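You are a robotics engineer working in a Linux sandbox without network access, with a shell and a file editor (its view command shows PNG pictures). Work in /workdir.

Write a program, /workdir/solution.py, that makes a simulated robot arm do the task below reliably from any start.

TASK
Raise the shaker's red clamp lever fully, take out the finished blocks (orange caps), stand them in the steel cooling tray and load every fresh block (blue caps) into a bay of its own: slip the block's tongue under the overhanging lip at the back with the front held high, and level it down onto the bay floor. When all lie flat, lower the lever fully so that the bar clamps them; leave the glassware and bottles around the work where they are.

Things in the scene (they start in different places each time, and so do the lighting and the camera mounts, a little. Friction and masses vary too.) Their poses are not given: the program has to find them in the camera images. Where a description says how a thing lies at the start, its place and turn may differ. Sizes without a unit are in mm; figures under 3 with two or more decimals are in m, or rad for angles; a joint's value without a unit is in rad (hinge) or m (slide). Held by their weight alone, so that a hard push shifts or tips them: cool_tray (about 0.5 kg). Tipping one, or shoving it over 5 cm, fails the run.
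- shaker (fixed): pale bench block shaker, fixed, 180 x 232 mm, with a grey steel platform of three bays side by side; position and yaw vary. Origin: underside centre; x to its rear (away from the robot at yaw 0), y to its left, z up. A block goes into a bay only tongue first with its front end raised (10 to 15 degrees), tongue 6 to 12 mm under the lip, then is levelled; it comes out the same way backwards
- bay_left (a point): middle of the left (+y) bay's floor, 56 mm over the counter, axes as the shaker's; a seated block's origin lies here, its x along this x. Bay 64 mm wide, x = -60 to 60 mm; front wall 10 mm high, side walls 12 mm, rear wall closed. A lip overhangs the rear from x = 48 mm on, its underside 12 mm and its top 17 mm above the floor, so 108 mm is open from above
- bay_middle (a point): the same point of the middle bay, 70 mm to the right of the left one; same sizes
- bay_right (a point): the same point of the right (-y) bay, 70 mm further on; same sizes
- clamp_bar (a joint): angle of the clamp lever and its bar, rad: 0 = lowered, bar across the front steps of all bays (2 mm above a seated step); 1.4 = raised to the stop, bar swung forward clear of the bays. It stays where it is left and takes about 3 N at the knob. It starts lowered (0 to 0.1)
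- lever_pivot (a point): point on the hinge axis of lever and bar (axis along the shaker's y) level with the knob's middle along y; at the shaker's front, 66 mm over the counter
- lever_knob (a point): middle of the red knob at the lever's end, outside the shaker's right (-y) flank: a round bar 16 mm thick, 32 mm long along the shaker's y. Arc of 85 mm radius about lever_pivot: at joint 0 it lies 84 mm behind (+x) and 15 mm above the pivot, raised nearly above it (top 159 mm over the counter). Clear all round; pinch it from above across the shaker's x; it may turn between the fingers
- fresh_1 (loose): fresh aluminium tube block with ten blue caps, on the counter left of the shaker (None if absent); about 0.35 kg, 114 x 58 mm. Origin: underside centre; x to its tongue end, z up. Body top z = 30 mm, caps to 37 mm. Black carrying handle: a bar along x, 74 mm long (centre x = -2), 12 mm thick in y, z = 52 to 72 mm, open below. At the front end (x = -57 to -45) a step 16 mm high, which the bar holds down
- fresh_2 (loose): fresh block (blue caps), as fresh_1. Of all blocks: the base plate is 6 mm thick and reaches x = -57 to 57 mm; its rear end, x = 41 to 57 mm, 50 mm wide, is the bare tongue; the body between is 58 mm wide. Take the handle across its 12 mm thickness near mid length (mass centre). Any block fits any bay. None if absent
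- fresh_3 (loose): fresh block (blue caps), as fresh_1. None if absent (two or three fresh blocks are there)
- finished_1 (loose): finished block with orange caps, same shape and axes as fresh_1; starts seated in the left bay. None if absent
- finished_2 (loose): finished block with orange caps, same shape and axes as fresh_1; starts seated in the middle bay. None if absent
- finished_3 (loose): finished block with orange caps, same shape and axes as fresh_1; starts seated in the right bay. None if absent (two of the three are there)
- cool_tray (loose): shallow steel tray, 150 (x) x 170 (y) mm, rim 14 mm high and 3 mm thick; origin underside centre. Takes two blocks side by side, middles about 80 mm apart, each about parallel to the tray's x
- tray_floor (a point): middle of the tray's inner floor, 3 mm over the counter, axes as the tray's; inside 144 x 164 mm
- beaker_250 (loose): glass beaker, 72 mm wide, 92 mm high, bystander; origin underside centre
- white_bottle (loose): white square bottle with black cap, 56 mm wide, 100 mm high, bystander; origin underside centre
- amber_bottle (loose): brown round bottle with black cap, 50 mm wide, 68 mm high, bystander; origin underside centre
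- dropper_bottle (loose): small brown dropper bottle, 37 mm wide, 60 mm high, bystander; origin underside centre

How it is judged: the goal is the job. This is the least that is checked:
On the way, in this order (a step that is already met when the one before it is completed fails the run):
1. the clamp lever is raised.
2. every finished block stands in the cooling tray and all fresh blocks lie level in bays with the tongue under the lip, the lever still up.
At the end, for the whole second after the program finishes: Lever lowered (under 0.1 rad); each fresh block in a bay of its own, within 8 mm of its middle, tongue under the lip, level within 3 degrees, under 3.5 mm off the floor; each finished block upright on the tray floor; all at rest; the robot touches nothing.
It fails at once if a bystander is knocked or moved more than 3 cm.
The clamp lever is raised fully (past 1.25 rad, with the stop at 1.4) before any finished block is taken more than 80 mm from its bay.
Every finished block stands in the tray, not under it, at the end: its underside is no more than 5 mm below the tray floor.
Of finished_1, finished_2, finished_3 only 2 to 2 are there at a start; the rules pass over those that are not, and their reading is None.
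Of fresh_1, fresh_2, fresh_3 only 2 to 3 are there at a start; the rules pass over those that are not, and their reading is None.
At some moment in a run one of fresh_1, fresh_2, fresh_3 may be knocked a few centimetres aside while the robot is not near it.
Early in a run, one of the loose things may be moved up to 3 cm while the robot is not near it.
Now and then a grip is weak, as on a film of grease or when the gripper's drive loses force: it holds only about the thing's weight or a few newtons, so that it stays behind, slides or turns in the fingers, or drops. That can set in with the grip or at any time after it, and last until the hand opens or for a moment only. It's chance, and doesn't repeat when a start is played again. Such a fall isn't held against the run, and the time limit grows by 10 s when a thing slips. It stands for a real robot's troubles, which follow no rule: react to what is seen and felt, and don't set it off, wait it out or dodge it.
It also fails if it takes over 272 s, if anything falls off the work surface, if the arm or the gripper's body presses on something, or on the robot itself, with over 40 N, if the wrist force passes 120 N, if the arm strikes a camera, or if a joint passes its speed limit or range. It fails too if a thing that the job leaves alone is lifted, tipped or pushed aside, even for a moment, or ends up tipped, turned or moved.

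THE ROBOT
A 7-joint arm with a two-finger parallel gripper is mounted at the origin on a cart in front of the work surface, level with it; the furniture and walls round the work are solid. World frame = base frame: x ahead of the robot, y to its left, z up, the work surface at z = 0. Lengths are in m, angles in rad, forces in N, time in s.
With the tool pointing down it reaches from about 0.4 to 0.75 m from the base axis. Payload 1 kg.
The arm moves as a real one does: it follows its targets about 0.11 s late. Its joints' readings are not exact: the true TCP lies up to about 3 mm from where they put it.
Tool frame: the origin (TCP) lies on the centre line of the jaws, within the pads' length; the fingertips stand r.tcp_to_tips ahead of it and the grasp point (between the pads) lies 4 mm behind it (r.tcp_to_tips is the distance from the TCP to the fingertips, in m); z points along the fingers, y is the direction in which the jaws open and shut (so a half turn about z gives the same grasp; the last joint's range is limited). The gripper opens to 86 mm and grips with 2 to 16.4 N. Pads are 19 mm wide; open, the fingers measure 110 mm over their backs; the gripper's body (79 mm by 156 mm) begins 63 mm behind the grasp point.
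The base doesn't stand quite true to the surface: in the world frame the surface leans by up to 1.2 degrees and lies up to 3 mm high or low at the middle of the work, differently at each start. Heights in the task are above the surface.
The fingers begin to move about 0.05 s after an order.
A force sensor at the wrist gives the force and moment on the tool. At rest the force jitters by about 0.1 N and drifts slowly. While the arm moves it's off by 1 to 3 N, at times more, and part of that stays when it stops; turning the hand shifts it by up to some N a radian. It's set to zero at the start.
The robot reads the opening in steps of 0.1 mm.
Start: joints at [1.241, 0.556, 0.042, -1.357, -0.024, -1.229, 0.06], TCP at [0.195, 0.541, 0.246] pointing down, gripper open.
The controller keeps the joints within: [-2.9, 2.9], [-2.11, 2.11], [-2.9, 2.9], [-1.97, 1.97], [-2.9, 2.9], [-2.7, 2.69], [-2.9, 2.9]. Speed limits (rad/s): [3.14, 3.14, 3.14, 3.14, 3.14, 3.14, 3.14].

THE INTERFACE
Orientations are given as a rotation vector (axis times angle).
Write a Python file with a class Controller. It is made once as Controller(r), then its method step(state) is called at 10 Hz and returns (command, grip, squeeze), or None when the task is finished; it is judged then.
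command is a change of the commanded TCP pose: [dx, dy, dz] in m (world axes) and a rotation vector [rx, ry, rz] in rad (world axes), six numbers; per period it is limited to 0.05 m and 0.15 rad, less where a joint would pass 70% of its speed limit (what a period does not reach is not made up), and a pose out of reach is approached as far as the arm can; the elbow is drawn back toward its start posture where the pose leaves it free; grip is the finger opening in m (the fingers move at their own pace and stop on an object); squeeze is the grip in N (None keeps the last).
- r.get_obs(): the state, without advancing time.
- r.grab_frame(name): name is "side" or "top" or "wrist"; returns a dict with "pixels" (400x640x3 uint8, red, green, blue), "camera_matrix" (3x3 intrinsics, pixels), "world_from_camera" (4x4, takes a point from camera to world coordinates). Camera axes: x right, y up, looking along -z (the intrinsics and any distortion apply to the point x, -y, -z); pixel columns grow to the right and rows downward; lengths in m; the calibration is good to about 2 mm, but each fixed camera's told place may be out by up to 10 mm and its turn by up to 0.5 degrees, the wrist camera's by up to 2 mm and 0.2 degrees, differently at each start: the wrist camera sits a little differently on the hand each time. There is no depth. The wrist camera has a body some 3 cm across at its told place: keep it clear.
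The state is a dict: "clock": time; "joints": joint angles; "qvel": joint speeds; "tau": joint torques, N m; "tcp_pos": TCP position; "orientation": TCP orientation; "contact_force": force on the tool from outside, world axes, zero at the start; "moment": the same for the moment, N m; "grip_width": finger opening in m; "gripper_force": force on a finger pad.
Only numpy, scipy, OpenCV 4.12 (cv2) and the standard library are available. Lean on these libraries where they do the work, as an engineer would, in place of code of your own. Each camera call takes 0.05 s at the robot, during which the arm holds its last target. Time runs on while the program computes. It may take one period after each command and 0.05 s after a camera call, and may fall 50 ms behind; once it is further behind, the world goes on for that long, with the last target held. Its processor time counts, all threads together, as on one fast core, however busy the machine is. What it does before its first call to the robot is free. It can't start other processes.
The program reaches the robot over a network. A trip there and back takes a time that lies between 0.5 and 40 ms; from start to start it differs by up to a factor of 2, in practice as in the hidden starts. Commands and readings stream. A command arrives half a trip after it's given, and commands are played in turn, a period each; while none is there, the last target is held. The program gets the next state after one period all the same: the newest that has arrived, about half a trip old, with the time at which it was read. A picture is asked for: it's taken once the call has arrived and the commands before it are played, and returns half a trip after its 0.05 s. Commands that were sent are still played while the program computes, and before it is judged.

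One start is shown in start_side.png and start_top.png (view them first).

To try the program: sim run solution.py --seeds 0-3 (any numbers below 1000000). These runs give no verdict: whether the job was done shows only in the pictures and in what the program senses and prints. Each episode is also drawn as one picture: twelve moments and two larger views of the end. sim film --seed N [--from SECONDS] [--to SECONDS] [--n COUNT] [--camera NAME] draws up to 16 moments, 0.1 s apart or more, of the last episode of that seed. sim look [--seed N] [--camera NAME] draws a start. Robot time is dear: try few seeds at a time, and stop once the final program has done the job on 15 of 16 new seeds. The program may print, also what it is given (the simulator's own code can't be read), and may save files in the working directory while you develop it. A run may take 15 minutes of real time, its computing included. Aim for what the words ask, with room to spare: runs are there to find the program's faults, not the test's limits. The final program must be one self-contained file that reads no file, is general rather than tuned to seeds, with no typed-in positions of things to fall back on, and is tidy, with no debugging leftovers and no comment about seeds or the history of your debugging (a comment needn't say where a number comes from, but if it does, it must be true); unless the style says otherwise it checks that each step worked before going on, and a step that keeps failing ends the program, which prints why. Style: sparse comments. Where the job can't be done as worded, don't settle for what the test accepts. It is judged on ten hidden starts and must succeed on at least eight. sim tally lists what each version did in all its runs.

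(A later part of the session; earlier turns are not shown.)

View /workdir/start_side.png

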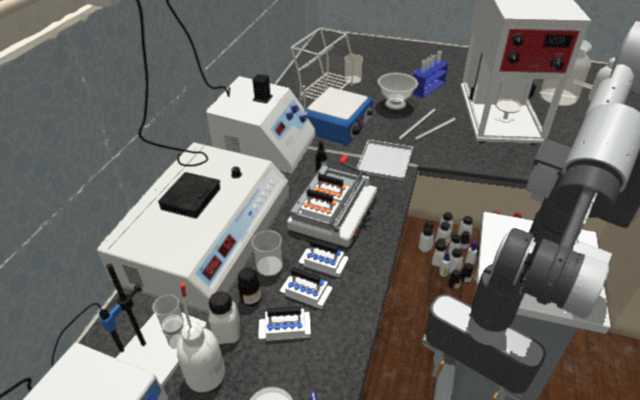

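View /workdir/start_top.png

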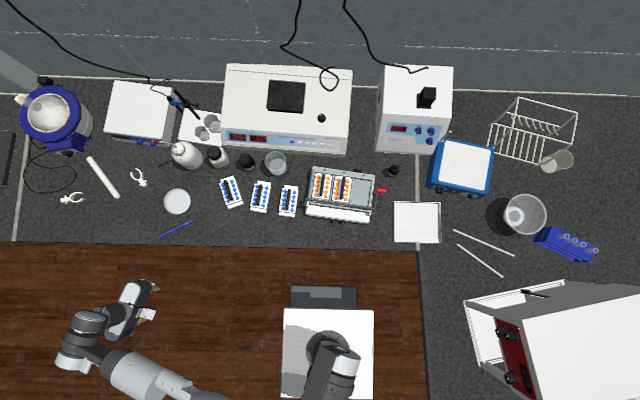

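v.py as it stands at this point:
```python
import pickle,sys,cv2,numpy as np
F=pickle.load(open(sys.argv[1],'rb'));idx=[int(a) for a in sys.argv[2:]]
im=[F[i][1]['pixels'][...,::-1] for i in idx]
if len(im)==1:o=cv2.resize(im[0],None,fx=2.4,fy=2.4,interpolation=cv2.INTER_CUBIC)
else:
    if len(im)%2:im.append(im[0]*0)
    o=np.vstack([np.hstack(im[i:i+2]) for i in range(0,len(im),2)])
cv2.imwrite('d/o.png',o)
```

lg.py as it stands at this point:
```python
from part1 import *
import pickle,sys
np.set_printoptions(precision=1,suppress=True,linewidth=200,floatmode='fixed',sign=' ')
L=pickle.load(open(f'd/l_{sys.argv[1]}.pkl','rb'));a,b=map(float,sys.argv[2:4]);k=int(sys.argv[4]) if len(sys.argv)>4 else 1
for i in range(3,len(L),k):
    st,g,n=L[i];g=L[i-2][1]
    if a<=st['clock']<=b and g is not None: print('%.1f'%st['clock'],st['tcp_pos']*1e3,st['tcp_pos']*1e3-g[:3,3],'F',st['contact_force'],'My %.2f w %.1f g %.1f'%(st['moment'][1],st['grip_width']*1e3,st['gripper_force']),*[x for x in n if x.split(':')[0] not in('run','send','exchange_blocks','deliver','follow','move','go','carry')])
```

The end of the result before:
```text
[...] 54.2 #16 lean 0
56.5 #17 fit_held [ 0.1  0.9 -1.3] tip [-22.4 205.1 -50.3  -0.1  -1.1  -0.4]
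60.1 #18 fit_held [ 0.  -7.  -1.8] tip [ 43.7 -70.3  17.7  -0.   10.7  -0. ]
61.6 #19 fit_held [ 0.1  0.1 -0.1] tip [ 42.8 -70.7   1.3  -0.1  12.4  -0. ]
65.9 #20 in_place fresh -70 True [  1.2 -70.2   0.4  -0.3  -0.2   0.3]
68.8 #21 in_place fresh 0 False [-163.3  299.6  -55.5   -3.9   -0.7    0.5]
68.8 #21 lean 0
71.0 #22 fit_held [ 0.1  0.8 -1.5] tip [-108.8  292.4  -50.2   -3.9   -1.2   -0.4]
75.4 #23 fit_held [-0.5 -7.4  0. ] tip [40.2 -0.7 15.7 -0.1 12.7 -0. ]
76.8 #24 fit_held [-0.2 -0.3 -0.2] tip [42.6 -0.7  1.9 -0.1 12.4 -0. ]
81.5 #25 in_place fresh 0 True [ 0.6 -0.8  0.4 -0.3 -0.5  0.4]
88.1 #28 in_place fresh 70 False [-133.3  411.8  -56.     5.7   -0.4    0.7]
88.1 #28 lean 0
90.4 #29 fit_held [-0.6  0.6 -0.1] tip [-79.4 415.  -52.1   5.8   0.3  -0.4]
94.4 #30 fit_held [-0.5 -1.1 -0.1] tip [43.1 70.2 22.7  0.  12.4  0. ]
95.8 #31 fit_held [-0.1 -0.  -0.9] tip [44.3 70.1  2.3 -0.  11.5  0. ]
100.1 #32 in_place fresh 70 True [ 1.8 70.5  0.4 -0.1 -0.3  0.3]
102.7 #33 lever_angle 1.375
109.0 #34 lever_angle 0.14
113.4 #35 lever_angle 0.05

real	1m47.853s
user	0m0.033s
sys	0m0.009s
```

View /workdir/pics/film_3_0.png

```bash
cd /workdir; python3 v.py d/r_0.pkl 2 4 7 17 18 20 34 35; python3 lg.py 0 11 16.5 2; echo; python3 lg.py 0 55 64 1; echo;  python3 lg.py 0 103.5 113 2
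```

View /workdir/d/o.png

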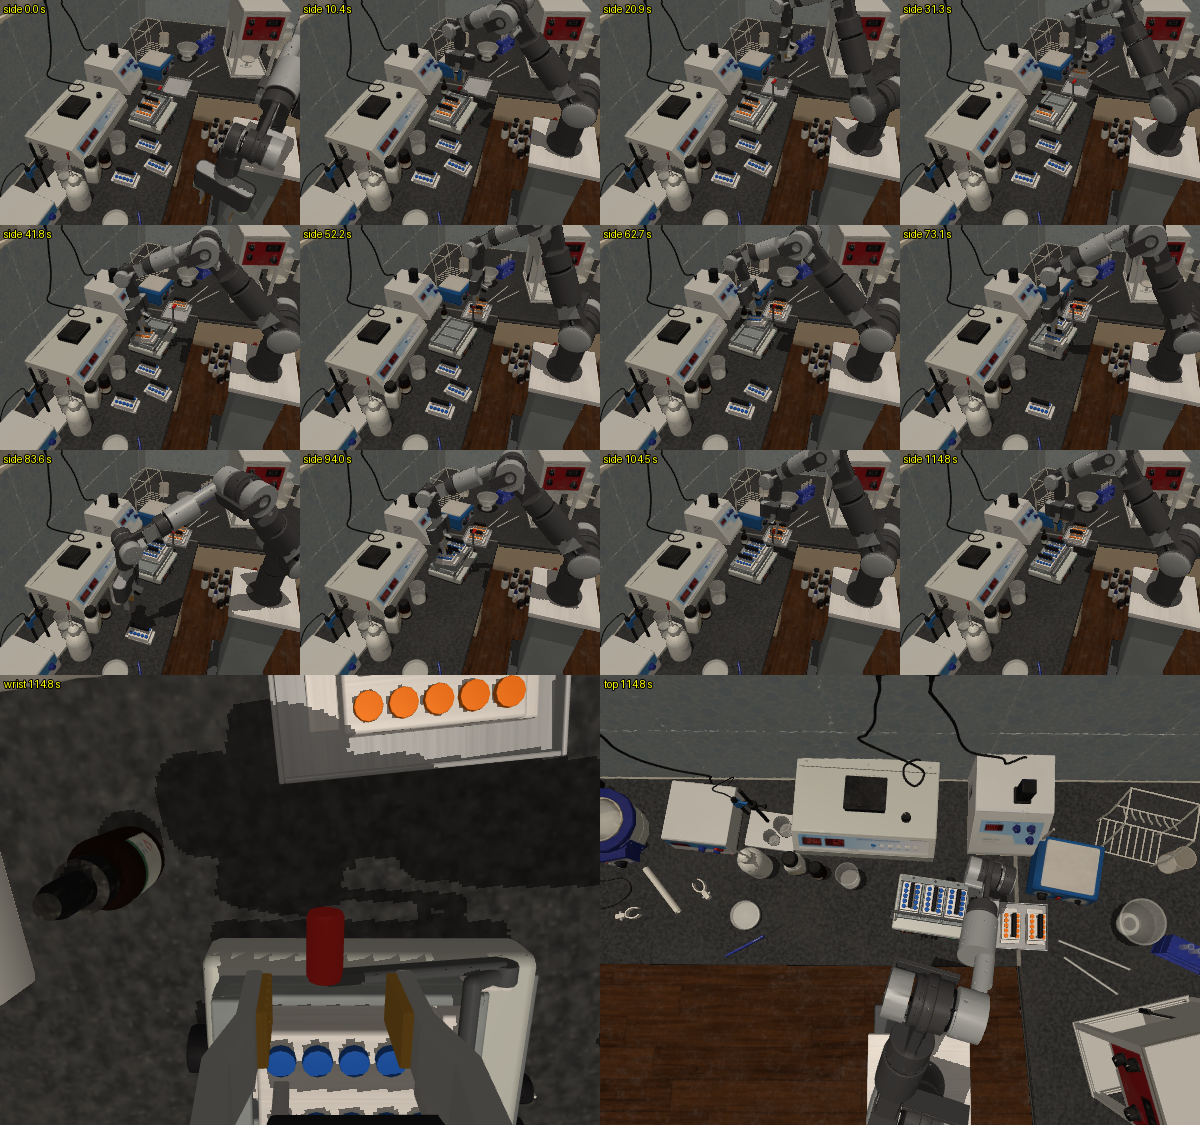

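```text
11.0 [ 559.5 -181.8  128.2] [ 0.3  0.1  3.9] F [-0.5 -9.1  0.7] My 0.03 w 37.9 g 0.0 set_lever:18
11.2 [ 559.2 -181.9  119.2] [ 0.6 -0.1  5.0] F [-0.7 -8.6  0.4] My 0.04 w 37.9 g 0.0 set_lever:19
11.4 [ 559.4 -182.1  111.1] [ 0.8 -0.3  4.6] F [-0.4 -9.5  0.1] My 0.02 w 37.9 g 0.0 set_lever:19
11.6 [ 558.5 -181.7   95.9] [-0.1  0.1  3.8] F [-0.9 -9.1  1.1] My 0.02 w 37.9 g 0.0 set_lever:19
11.8 [ 558.1 -181.6   85.3] [-0.5  0.2  1.1] F [-0.9 -8.9  0.6] My 0.03 w 37.8 g 0.0 set_lever:20 pinch:1 fingers:2 wait:2
12.0 [ 557.9 -181.8   83.9] [-0.7  0.0 -0.4] F [-1.2 -8.7  1.3] My 0.24 w 15.6 g 16.4 set_lever:20 pinch:1 fingers:5 wait:2
12.2 [ 558.1 -181.8   82.9] [-0.6  0.0 -1.4] F [-1.0 -8.2  5.0] My 0.31 w 15.6 g 16.4 set_lever:21
12.4 [ 558.1 -181.8   82.9] [-0.2 -0.0 -2.8] F [ 0.5 -9.1  0.2] My 0.03 w 15.6 g 16.4 set_lever:21
12.6 [ 557.4 -181.7   86.1] [ 0.2 -0.1 -3.2] F [ 0.5 -9.7 -5.4] My -0.41 w 15.6 g 16.4 set_lever:21
12.8 [ 555.8 -181.5   93.2] [ 0.5 -0.2 -1.9] F [ 0.6 -9.9 -5.4] My -0.39 w 15.6 g 16.4 set_lever:21
13.0 [ 553.2 -181.2  101.0] [ 1.1 -0.3 -1.3] F [  1.2 -10.7  -5.3] My -0.45 w 15.6 g 16.4 set_lever:21
13.2 [ 549.7 -180.8  109.4] [ 2.1 -0.5 -0.9] F [  1.6 -10.6  -4.8] My -0.62 w 15.6 g 16.4 set_lever:21
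13.4 [ 544.9 -180.2  118.1] [ 3.3 -0.7 -0.4] F [  3.1 -10.1  -3.3] My -0.87 w 15.6 g 16.4 set_lever:21
13.6 [ 538.9 -179.5  126.8] [ 4.7 -0.9  0.3] F [  4.3 -10.9  -2.5] My -1.18 w 15.6 g 16.4 set_lever:21
13.8 [ 531.8 -178.5  135.0] [ 6.2 -1.1  1.4] F [  4.7 -11.1  -0.8] My -1.28 w 15.5 g 16.4 set_lever:21
14.0 [ 523.9 -177.4  142.4] [ 7.6 -1.3  2.9] F [  5.4 -11.7   1.6] My -1.39 w 15.2 g 16.3 set_lever:21
14.2 [ 515.5 -176.3  148.5] [ 8.8 -1.4  4.6] F [  6.3 -12.0   4.2] My -1.43 w 14.8 g 16.3 set_lever:21
14.4 [ 507.7 -175.2  152.9] [10.3 -1.5  6.0] F [  6.1 -13.1   6.7] My -1.44 w 14.2 g 16.5 set_lever:21
14.6 [ 500.4 -174.2  156.2] [11.3 -1.6  7.6] F [  6.3 -12.7   9.8] My -1.49 w 13.8 g 17.0 set_lever:21
14.8 [ 494.1 -173.3  158.3] [11.9 -1.6  8.9] F [  6.0 -11.7  13.2] My -1.50 w 13.3 g 17.5 set_lever:21
15.0 [ 489.3 -172.6  159.6] [12.1 -1.6 10.0] F [  5.9 -11.4  15.6] My -1.47 w 13.0 g 18.0 set_lever:21
15.2 [ 486.4 -172.2  160.2] [11.9 -1.6 10.6] F [  5.7 -10.9  17.7] My -1.43 w 12.7 g 18.3 set_lever:22 wait:2
15.4 [ 485.4 -172.1  160.4] [11.2 -1.5 10.8] F [  5.8 -10.5  18.0] My -1.43 w 12.7 g 18.4 set_lever:25 let_go:1 fingers:2 wait:2
15.6 [ 480.8 -171.2  157.8] [ 6.6 -0.6  8.3] F [  4.3 -10.4   7.1] My -0.76 w 25.3 g 2.3 set_lever:25 let_go:1 fingers:5 wait:2
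15.8 [ 474.5 -169.2  153.9] [ 0.3  1.4  4.4] F [ 1.3 -8.7  1.8] My -0.38 w 37.8 g 1.0 set_lever:25 let_go:1 fingers:5 wait:2
16.0 [ 474.3 -169.7  152.5] [ 0.1  0.9  3.0] F [ 1.4 -8.7  2.0] My -0.37 w 37.9 g 0.9 set_lever:25 let_go:2
16.2 [ 468.3 -168.9  155.4] [ -5.9   1.6 -11.7] F [ 1.2 -9.0 -3.7] My -0.33 w 38.1 g 1.2 set_lever:25 let_go:2
16.4 [ 468.8 -170.6  184.4] [-5.4  0.0 -9.9] F [-1.5 -9.5  0.9] My 0.03 w 37.9 g 0.0 set_lever:26 read:1 travel:6

55.0 [ 513.3  171.7   96.6] [-1.2 -1.7 -0.3] F [ 3.5 -4.2  0.7] My -0.14 w 37.9 g 0.0 take:10
55.1 [ 514.4  172.9   94.7] [-0.1 -0.6  1.8] F [ 3.6 -4.2  0.7] My -0.14 w 37.9 g 0.0 take:10
55.2 [ 516.0  173.1   90.7] [ 1.5 -0.4  3.3] F [ 3.8 -4.2  0.8] My -0.13 w 37.9 g 0.0 take:10
55.3 [ 517.0  174.2   85.0] [ 2.5  0.6  4.1] F [ 4.2 -4.5  1.1] My -0.16 w 37.9 g 0.0 take:10
55.4 [ 515.5  173.4   77.6] [ 1.0 -0.3  3.1] F [ 3.8 -4.2  1.2] My -0.14 w 37.9 g 0.0 take:10
55.5 [ 514.7  173.5   71.0] [ 0.1 -0.2  2.2] F [ 3.7 -4.2  1.2] My -0.13 w 37.9 g 0.0 take:10
55.6 [ 514.3  173.3   66.1] [-0.3 -0.4  1.2] F [ 3.9 -4.5  0.4] My -0.14 w 37.9 g 0.0 take:11 pinch:1 fingers:2 wait:2
55.7 [ 514.0  173.2   63.3] [-0.6 -0.6 -0.1] F [ 3.7 -4.4  0.4] My -0.13 w 37.8 g 0.0 take:11 pinch:1 fingers:2 wait:2
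55.8 [ 514.0  173.3   62.9] [-0.5 -0.5 -0.5] F [ 3.7 -4.2  0.6] My -0.14 w 25.3 g 0.0 take:11 pinch:1 fingers:5 wait:2
55.9 [ 514.0  173.2   63.0] [-0.5 -0.6 -0.4] F [ 3.7 -4.2  5.4] My -0.21 w 11.9 g 16.4 take:11 pinch:1 fingers:5 wait:2
56.0 [ 514.0  173.2   63.0] [-0.5 -0.5 -0.4] F [ 4.2 -4.7  0.2] My -0.21 w 11.9 g 16.4 take:17
56.1 [ 514.0  173.2   63.0] [-0.5 -0.5 -0.4] F [ 4.3 -4.6 -0.3] My -0.23 w 11.9 g 16.4 take:17
56.2 [ 513.9  173.3   63.0] [-0.7 -0.4 -2.5] F [ 4.5 -4.6 -1.1] My -0.26 w 11.9 g 16.4 take:17
56.3 [ 512.1  173.2   63.1] [-2.5 -0.5 -6.2] F [ 4.3 -4.0 -1.7] My -0.46 w 11.9 g 16.4 take:19 check_hold:2 wait:2
56.4 [ 508.7  172.3   64.2] [-5.9 -1.4 -7.2] F [ 3.2 -4.3 -4.0] My -0.05 w 11.9 g 16.4 take:19 check_hold:2 wait:2
56.5 [ 510.0  172.4   66.7] [-4.6 -1.3 -4.7] F [ 4.5 -4.2 -3.5] My -0.26 w 11.9 g 16.4 take:23
56.7 [ 511.9  172.8   69.3] [-2.6 -0.9 -2.1] F [ 4.0 -4.0 -3.8] My -0.17 w 11.9 g 16.4 take:23
56.8 [ 511.8  172.9   72.0] [-2.7 -0.8 -3.9] F [ 3.6 -4.5 -4.5] My -0.14 w 11.9 g 16.4 take:23
56.9 [ 511.7  173.1   80.5] [-2.9 -0.6 -7.2] F [ 3.3 -4.0 -4.6] My -0.12 w 11.9 g 16.4 take:23
57.0 [ 512.7  173.6   95.6] [-1.8 -0.2 -8.6] F [ 2.7 -3.9 -3.2] My -0.18 w 11.9 g 16.4 take:23
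57.1 [ 512.6  173.9  113.8] [-1.8  0.1 -9.4] F [ 2.8 -3.8 -4.6] My -0.15 w 11.9 g 16.4 take:23
57.2 [ 512.8  173.3  133.2] [-1.6 -0.4 -9.1] F [ 3.4 -3.7 -4.2] My -0.16 w 11.9 g 16.4 take:23
57.3 [ 513.3  171.9  151.4] [-1.1 -1.8 -7.4] F [ 4.5 -5.2 -2.4] My -0.18 w 11.9 g 16.4 take:23
57.4 [ 513.5  171.9  165.8] [-0.9 -1.9 -4.8] F [ 3.7 -4.5 -3.0] My -0.17 w 11.9 g 16.4 load:2
57.5 [ 513.6  172.8  173.8] [-0.7 -0.9 -1.2] F [ 4.3 -4.1 -2.8] My -0.19 w 11.9 g 16.4 load:2
57.6 [ 513.2  172.2  174.9] [-1.6  2.1 -0.2] F [ 3.5 -3.5 -3.9] My -0.17 w 11.9 g 16.4 load:2
57.7 [ 514.9  165.9  174.9] [-1.2  6.0 -0.2] F [ 2.4 -3.1 -4.5] My -0.13 w 11.9 g 16.4 load:2
57.8 [ 518.4  153.0  176.4] [ 0.5  9.0  1.1] F [ 3.9 -3.7 -2.5] My -0.26 w 11.9 g 16.4 load:2
57.9 [ 519.0  135.7  175.4] [-1.4 12.1  0.1] F [ 3.3 -4.2 -4.5] My -0.13 w 11.9 g 16.4 load:2
58.0 [ 522.2  114.5  175.7] [-1.1 14.8  0.1] F [ 3.8 -2.3 -3.1] My -0.19 w 11.9 g 16.4 load:2
58.1 [ 525.7   88.2  176.0] [-0.9 15.0  0.3] F [ 3.8 -3.9 -3.1] My -0.18 w 11.9 g 16.4 load:2
58.2 [ 529.4   60.7  176.1] [-0.6 15.6  0.3] F [ 3.7 -3.7 -2.6] My -0.24 w 11.9 g 16.4 load:2
58.3 [ 531.1   32.1  176.4] [-2.3 15.5  0.4] F [ 2.5 -3.9 -2.9] My -0.21 w 11.9 g 16.4 load:2
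58.4 [ 533.3    3.4  178.2] [-3.5 14.8  2.0] F [ 2.5 -3.0 -1.9] My -0.10 w 11.9 g 16.4 load:2
58.5 [538.0 -23.6 179.4] [-2.1 14.3  3.0] F [ 3.7 -4.4 -3.4] My -0.25 w 11.9 g 16.4 load:2
58.6 [540.0 -49.1 179.2] [-2.9 12.7  2.6] F [ 2.5 -4.1 -3.0] My -0.15 w 11.9 g 16.4 load:2
58.7 [542.6 -72.1 179.4] [-2.9 10.2  2.7] F [ 3.0 -3.3 -3.6] My -0.18 w 11.9 g 16.4 load:2
58.8 [544.2 -91.7 179.6] [-3.1  6.4  2.8] F [ 3.5 -4.7 -2.9] My -0.19 w 11.9 g 16.4 load:2
58.9 [ 545.5 -106.4  179.4] [-3.1  1.9  2.5] F [ 4.0 -5.1 -3.4] My -0.14 w 11.9 g 16.4 load:3
59.0 [ 546.9 -112.1  178.0] [-2.1 -0.2  1.1] F [ 3.9 -4.8 -3.7] My -0.22 w 11.9 g 16.4 load:3
59.1 [ 547.7 -111.5  176.6] [-1.5  0.4  1.3] F [ 3.6 -3.9 -3.8] My -0.22 w 11.9 g 16.4 load:3
59.2 [ 548.9 -110.8  174.0] [-1.0  1.2  2.4] F [ 3.6 -3.7 -3.3] My -0.23 w 11.9 g 16.4 load:3
59.3 [ 549.9 -110.9  168.9] [-0.9  1.2  2.5] F [ 3.7 -3.5 -4.2] My -0.27 w 11.9 g 16.4 load:3
59.4 [ 551.3 -110.9  163.1] [-0.6  1.2  2.3] F [ 4.1 -3.9 -3.3] My -0.36 w 11.9 g 16.4 load:3
59.5 [ 553.0 -111.0  156.9] [ 0.2  1.2  1.4] F [ 3.6 -4.9 -4.1] My -0.47 w 11.9 g 16.4 load:3
59.6 [ 553.1 -110.9  151.8] [-0.2  1.3  0.0] F [ 3.1 -4.2 -4.2] My -0.40 w 11.9 g 16.4 load:4 settle:2 wait:2
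59.7 [ 553.9 -111.2  148.5] [ 0.3  1.1 -1.8] F [ 4.6 -3.5 -5.2] My -0.57 w 11.9 g 16.4 load:4 settle:2 wait:2
59.8 [ 553.2 -111.7  148.7] [-0.4  0.6 -1.6] F [ 3.0 -4.0 -5.0] My -0.51 w 11.9 g 16.4 load:4 settle:5 wait:2
59.9 [ 553.4 -112.4  149.5] [-0.2 -0.1 -0.8] F [ 4.0 -4.3 -4.5] My -0.53 w 11.9 g 16.4 load:5 check_hold:2 wait:2
60.0 [ 552.9 -112.3  149.1] [-0.8 -0.0 -1.2] F [ 3.5 -4.0 -5.0] My -0.49 w 11.9 g 16.4 load:5 check_hold:2 wait:2
60.1 [ 553.4 -112.6  149.4] [-0.2 -0.3 -0.9] F [ 4.2 -4.2 -4.8] My -0.57 w 11.9 g 16.4 load:6
60.3 [ 553.4 -112.8  149.3] [-0.3 -0.5 -1.0] F [ 3.8 -3.8 -4.7] My -0.57 w 11.9 g 16.4 load:6
60.4 [ 551.7 -112.3  150.2] [-2.4  0.0 -0.8] F [ 2.8 -3.6 -5.8] My -0.45 w 11.9 g 16.4 load:6
60.5 [ 553.9 -112.9  153.3] [-0.9 -0.4  0.9] F [ 3.7 -3.7 -4.1] My -0.56 w 11.9 g 16.4 load:7
60.6 [ 554.7 -113.0  153.2] [-0.5 -0.5  0.1] F [ 3.5 -4.2 -5.1] My -0.55 w 11.9 g 16.4 load:7
60.7 [ 554.4 -113.0  152.2] [-0.8 -0.5 -0.3] F [ 3.6 -4.2 -5.0] My -0.59 w 11.9 g 16.4 load:7
60.8 [ 554.3 -113.0  151.5] [-0.8 -0.5  0.8] F [ 3.6 -4.0 -4.7] My -0.56 w 11.9 g 16.4 load:7
60.9 [ 554.7 -113.0  150.1] [-0.5 -0.6  1.8] F [ 3.2 -4.0 -4.6] My -0.51 w 11.9 g 16.4 load:7
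61.0 [ 556.7 -113.3  147.8] [ 1.5 -0.9  2.5] F [ 4.4 -4.3 -4.3] My -0.62 w 11.9 g 16.4 load:7
61.1 [ 555.8 -113.1  144.4] [ 0.7 -0.7  2.2] F [ 3.3 -4.4 -4.9] My -0.55 w 11.9 g 16.4 load:7
61.2 [ 555.0 -112.9  140.5] [-0.1 -0.5  1.2] F [ 3.3 -3.9 -5.0] My -0.57 w 11.9 g 16.4 load:7
61.3 [ 554.7 -112.8  137.7] [-0.4 -0.5  0.9] F [ 3.6 -4.0 -4.9] My -0.57 w 11.9 g 16.4 load:7
61.4 [ 554.5 -112.8  135.5] [-0.6 -0.5  0.4] F [ 3.3 -4.0 -4.5] My -0.57 w 11.9 g 16.4 load:8 check_hold:2 wait:2
61.5 [ 554.3 -112.7  134.3] [-0.8 -0.4 -0.1] F [ 3.2 -3.9 -4.0] My -0.55 w 11.9 g 16.4 load:8 check_hold:2 wait:2
61.6 [ 554.5 -112.8  134.3] [-0.6 -0.5 -0.1] F [ 3.4 -3.8 -4.1] My -0.54 w 11.9 g 16.4 load:11
61.8 [ 554.4 -112.8  134.2] [-0.7 -0.5 -0.2] F [ 3.4 -3.6 -3.3] My -0.53 w 11.9 g 16.4 load:11
61.9 [ 554.4 -112.8  134.2] [-1.1 -0.4 -0.2] F [ 3.2 -3.7 -3.1] My -0.50 w 11.9 g 16.4 load:11
62.0 [ 554.2 -112.8  134.0] [-2.5 -0.3 -0.4] F [ 2.6 -3.2  0.3] My -0.31 w 11.9 g 16.4 load:11
62.1 [ 554.2 -112.8  133.8] [-4.2 -0.1 -0.6] F [ 1.4 -3.5  1.2] My -0.12 w 11.9 g 16.4 load:11
62.2 [ 557.6 -113.6  133.6] [-2.8 -0.6 -0.8] F [ 2.9 -4.2  0.4] My -0.31 w 11.9 g 16.4 load:11
62.3 [ 559.7 -113.8  133.7] [-2.8 -0.5 -0.7] F [ 2.2 -3.9  0.4] My -0.19 w 11.9 g 16.4 load:11
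62.4 [ 562.3 -114.1  133.6] [-2.2 -0.5 -0.7] F [ 2.4 -3.8  0.6] My -0.26 w 11.9 g 16.4 load:11
62.5 [ 564.3 -114.2  133.6] [-2.0 -0.4 -0.7] F [ 2.1 -4.1  0.6] My -0.22 w 11.9 g 16.4 load:11
62.6 [ 565.8 -114.4  133.6] [-1.6 -0.4 -0.7] F [ 2.4 -4.1  0.3] My -0.25 w 11.9 g 16.4 load:12
62.7 [ 566.7 -114.4  133.6] [-1.2 -0.4 -0.7] F [ 2.4 -3.9  0.4] My -0.23 w 11.9 g 16.4 load:12
62.8 [ 566.8 -114.4  133.6] [-0.8 -0.5 -0.5] F [ 2.4 -4.1  0.4] My -0.25 w 11.9 g 16.4 load:12
62.9 [ 567.9 -114.6  132.6] [ 0.8 -0.7 -1.0] F [ 1.8 -3.4  4.2] My 0.15 w 11.9 g 16.4 load:12
63.0 [ 564.3 -114.0  130.0] [-1.8 -0.2 -2.8] F [-1.2 -3.5  4.0] My 0.59 w 11.9 g 16.4 load:12
63.1 [ 563.4 -113.9  129.3] [-1.7 -0.3 -2.4] F [-0.8 -3.0  3.5] My 0.58 w 11.9 g 16.4 load:12
63.2 [ 562.1 -113.9  128.4] [-1.6 -0.5 -2.1] F [-0.5 -2.2  2.5] My 0.51 w 11.9 g 16.4 load:12
63.3 [ 560.7 -113.7  127.3] [-1.6 -0.4 -1.9] F [-0.2 -2.8  2.3] My 0.52 w 11.9 g 16.4 load:12
63.4 [ 559.1 -113.5  126.1] [-1.6 -0.5 -1.7] F [-0.4 -2.6  2.9] My 0.53 w 11.9 g 16.4 load:12
63.5 [ 557.6 -113.2  124.8] [-1.6 -0.4 -1.6] F [-0.6 -2.0  3.2] My 0.53 w 11.9 g 16.4 load:12
63.6 [ 556.2 -113.0  123.6] [-1.6 -0.4 -1.5] F [-0.3 -2.4  2.8] My 0.51 w 11.9 g 16.4 load:12
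63.7 [ 554.8 -112.8  122.4] [-1.6 -0.4 -1.5] F [-0.2 -2.8  2.5] My 0.48 w 11.9 g 16.4 load:12
63.8 [ 553.9 -112.5  121.5] [-1.4 -0.3 -1.3] F [ 0.3 -2.5  2.9] My 0.54 w 11.9 g 16.4 load:12
63.9 [ 554.0 -112.5  121.5] [-0.5 -0.4 -0.5] F [ 1.4 -2.3  4.7] My 0.56 w 11.9 g 16.4 load:12
64.0 [ 554.1 -112.5  121.5] [ 0.2 -0.4 -0.0] F [ 1.6 -2.5  5.6] My 0.45 w 11.9 g 16.4 let_go:1 fingers:2 wait:2

103.5 [ 479.2 -172.3  174.9] [ 0.8 -0.3  3.9] F [-0.4 -9.1  0.6] My 0.02 w 37.9 g 0.0 set_lever:19
103.7 [ 478.6 -171.9  160.2] [ 0.2  0.1  3.6] F [-0.8 -8.7  0.3] My 0.02 w 37.9 g 0.0 set_lever:19
103.9 [ 478.2 -171.8  149.8] [-0.2  0.2  0.9] F [-0.4 -8.7  0.6] My 0.02 w 37.8 g 0.0 set_lever:20 pinch:1 fingers:2 wait:2
104.1 [ 478.4 -172.0  148.4] [ 0.0 -0.1 -0.4] F [-0.7 -8.1  3.2] My 0.07 w 15.6 g 16.4 set_lever:20 pinch:1 fingers:5 wait:2
104.3 [ 478.5 -172.1  148.3] [ 0.1 -0.1 -0.6] F [-2.0 -6.8 10.6] My 0.31 w 15.6 g 16.4 set_lever:21
104.5 [ 478.9 -172.1  148.2] [-0.9  0.0 -0.6] F [-2.5 -6.8 12.6] My 0.46 w 15.6 g 16.4 set_lever:21
104.7 [ 479.7 -172.2  148.2] [-4.1  0.4 -0.4] F [-4.1 -6.5 14.6] My 0.74 w 15.6 g 16.4 set_lever:21
104.9 [ 481.5 -172.5  148.0] [-8.4  1.0  0.3] F [-5.8 -7.2  9.3] My 1.18 w 15.6 g 16.4 set_lever:21
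105.1 [ 489.2 -173.6  146.3] [-8.4  0.9  0.3] F [-4.9 -7.2  8.6] My 1.08 w 15.6 g 16.4 set_lever:21
105.3 [ 498.1 -174.8  143.5] [-8.5  0.8  0.3] F [-4.3 -8.0  6.8] My 1.02 w 15.6 g 16.4 set_lever:21
105.5 [ 507.5 -176.1  139.2] [-8.6  0.8  0.4] F [-4.5 -7.8  6.0] My 0.97 w 15.6 g 16.4 set_lever:21
105.7 [ 517.0 -177.4  133.4] [-8.5  0.6  0.5] F [-4.0 -7.7  5.9] My 0.94 w 15.6 g 16.4 set_lever:21
105.9 [ 525.9 -178.6  126.4] [-8.4  0.5  0.8] F [-3.3 -8.9  5.0] My 0.84 w 15.6 g 16.4 set_lever:21
106.1 [ 533.9 -179.7  118.5] [-8.1  0.4  1.2] F [-3.7 -8.6  5.2] My 0.77 w 15.6 g 16.4 set_lever:21
106.3 [ 540.9 -180.5  109.7] [-7.4  0.3  1.3] F [-3.1 -8.6  5.5] My 0.70 w 15.6 g 16.4 set_lever:21
106.5 [ 546.5 -181.2  100.8] [-6.6  0.1  1.3] F [-2.1 -8.7  5.8] My 0.63 w 15.6 g 16.4 set_lever:21
106.7 [ 550.6 -181.7   92.6] [-5.7 -0.0  1.2] F [-2.0 -8.4  6.0] My 0.54 w 15.6 g 16.4 set_lever:21
106.9 [ 553.4 -182.0   85.5] [-4.9 -0.1  1.0] F [-1.8 -8.7  5.7] My 0.46 w 15.6 g 16.4 set_lever:21
107.1 [ 555.2 -182.2   80.1] [-4.2 -0.2  0.6] F [-1.1 -8.8  5.8] My 0.42 w 15.6 g 16.4 set_lever:21
107.3 [ 556.1 -182.3   76.9] [-3.8 -0.3  0.2] F [-1.6 -8.9  5.4] My 0.48 w 15.6 g 16.4 set_lever:22 wait:2
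107.5 [ 556.3 -182.3   76.2] [-3.7 -0.3 -0.2] F [-2.4 -8.6  5.4] My 0.59 w 15.6 g 16.4 set_lever:25 let_go:1 fingers:2 wait:2
107.7 [ 558.5 -181.4   75.1] [-1.4  0.7 -1.3] F [-1.0 -8.3  1.1] My 0.03 w 28.2 g 0.0 set_lever:25 let_go:1 fingers:5 wait:2
107.9 [ 558.9 -181.7   75.1] [-1.0  0.3 -1.3] F [-0.3 -8.8  0.5] My -0.00 w 37.8 g 0.0 set_lever:25 let_go:1 fingers:5 wait:2
108.1 [ 559.0 -181.6   75.0] [-0.9  0.4 -1.3] F [-0.5 -9.0  1.0] My 0.03 w 37.9 g 0.0 set_lever:25 let_go:2
108.3 [ 557.2 -181.0   83.5] [ -2.8   1.0 -10.4] F [-0.4 -8.2 -0.2] My 0.05 w 37.9 g 0.0 set_lever:25 let_go:2
108.5 [ 560.6 -182.3  115.6] [ 0.6 -0.3 -5.5] F [-0.6 -8.2  0.6] My 0.03 w 37.9 g 0.0 set_lever:26 read:1 travel:6
108.7 [ 559.9 -181.9  128.2] [ 0.1  0.1 -1.4] F [-0.5 -8.9  0.5] My 0.02 w 37.9 g 0.0 set_lever:26 read:1 travel:7 settle:2 wait:2
108.9 [ 560.0 -182.1  133.2] [ 0.3 -0.1  0.2] F [-0.4 -8.7  0.9] My 0.02 w 37.9 g 0.0 set_lever:26 read:1 travel:7 settle:5 wait:2
109.2 [ 559.9 -182.0  132.9] [ 0.2  0.0 -0.1] F [-0.6 -8.8  0.5] My 0.03 w 37.9 g 0.0 set_lever:18
109.4 [ 561.7 -182.8  131.2] [ 4.1 -1.0  8.1] F [-0.5 -8.5  0.6] My 0.02 w 37.9 g 0.0 set_lever:19
109.6 [ 558.0 -182.1  121.6] [ 1.1 -0.4  4.2] F [-0.8 -8.6  0.7] My 0.05 w 37.9 g 0.0 set_lever:19
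109.8 [ 557.7 -181.6  109.2] [ 0.9  0.1  4.5] F [-0.7 -9.4  1.2] My 0.03 w 37.9 g 0.0 set_lever:19
110.0 [ 556.8 -181.6   94.4] [-0.0  0.1  2.6] F [-0.1 -9.0  0.4] My 0.02 w 37.9 g 0.0 set_lever:20 pinch:1 fingers:2 wait:2
110.2 [ 556.9 -181.7   89.7] [ 0.1  0.1  0.1] F [-0.7 -8.6  0.3] My 0.03 w 25.3 g 0.0 set_lever:20 pinch:1 fingers:5 wait:2
110.4 [ 556.6 -181.7   89.8] [-0.2  0.0  0.1] F [-1.3 -8.2  2.1] My 0.16 w 15.6 g 16.4 set_lever:21
110.6 [ 556.7 -181.7   89.7] [-0.2  0.0  0.2] F [-1.6 -8.2  2.6] My 0.25 w 15.6 g 16.4 set_lever:21
110.8 [ 556.8 -181.7   89.3] [-0.6  0.1  1.4] F [-2.4 -8.0  3.4] My 0.47 w 15.6 g 16.4 set_lever:21
111.0 [ 557.4 -181.8   86.7] [-0.7  0.1  1.4] F [-2.4 -7.5  5.4] My 0.63 w 15.6 g 16.4 set_lever:21
111.2 [ 558.0 -181.8   83.6] [-0.8  0.1  1.3] F [-2.4 -7.8  5.5] My 0.63 w 15.6 g 16.4 set_lever:21
111.4 [ 558.4 -181.9   81.2] [-1.0  0.1  1.8] F [-3.2 -7.3  9.7] My 0.71 w 15.6 g 16.4 set_lever:21
111.6 [ 558.4 -181.9   81.1] [-1.4  0.1  3.9] F [-5.5 -5.9 17.0] My 1.17 w 15.6 g 16.4 set_lever:21
111.8 [ 558.5 -181.9   81.0] [-1.5  0.1  4.7] F [-6.6 -5.4 20.4] My 1.38 w 15.6 g 16.4 set_lever:22 wait:2
112.0 [ 558.5 -181.9   81.0] [-1.5  0.1  4.6] F [-7.3 -6.0 12.9] My 1.39 w 15.9 g 5.0 set_lever:25 let_go:1 fingers:2 wait:2
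112.2 [ 562.3 -181.9   76.3] [ 2.4  0.1 -0.0] F [ 0.8 -9.0  1.3] My -0.09 w 36.9 g 0.0 set_lever:25 let_go:1 fingers:5 wait:2
112.4 [ 560.6 -182.2   76.2] [ 0.6 -0.2 -0.1] F [-0.8 -8.6  0.7] My 0.04 w 37.9 g 0.0 set_lever:25 let_go:2
112.6 [ 558.4 -181.8   76.1] [-1.6  0.2 -5.4] F [-0.6 -9.4  0.4] My -0.00 w 37.9 g 0.0 set_lever:25 let_go:2
112.8 [ 557.7 -181.2   98.5] [ -2.3   0.8 -10.3] F [-0.2 -8.2  0.5] My -0.00 w 37.9 g 0.0 set_lever:25 let_go:2
113.0 [ 560.4 -182.1  124.4] [ 0.4 -0.1 -1.9] F [-0.6 -8.6  0.9] My 0.01 w 37.9 g 0.0 set_lever:26 read:1 travel:6
```

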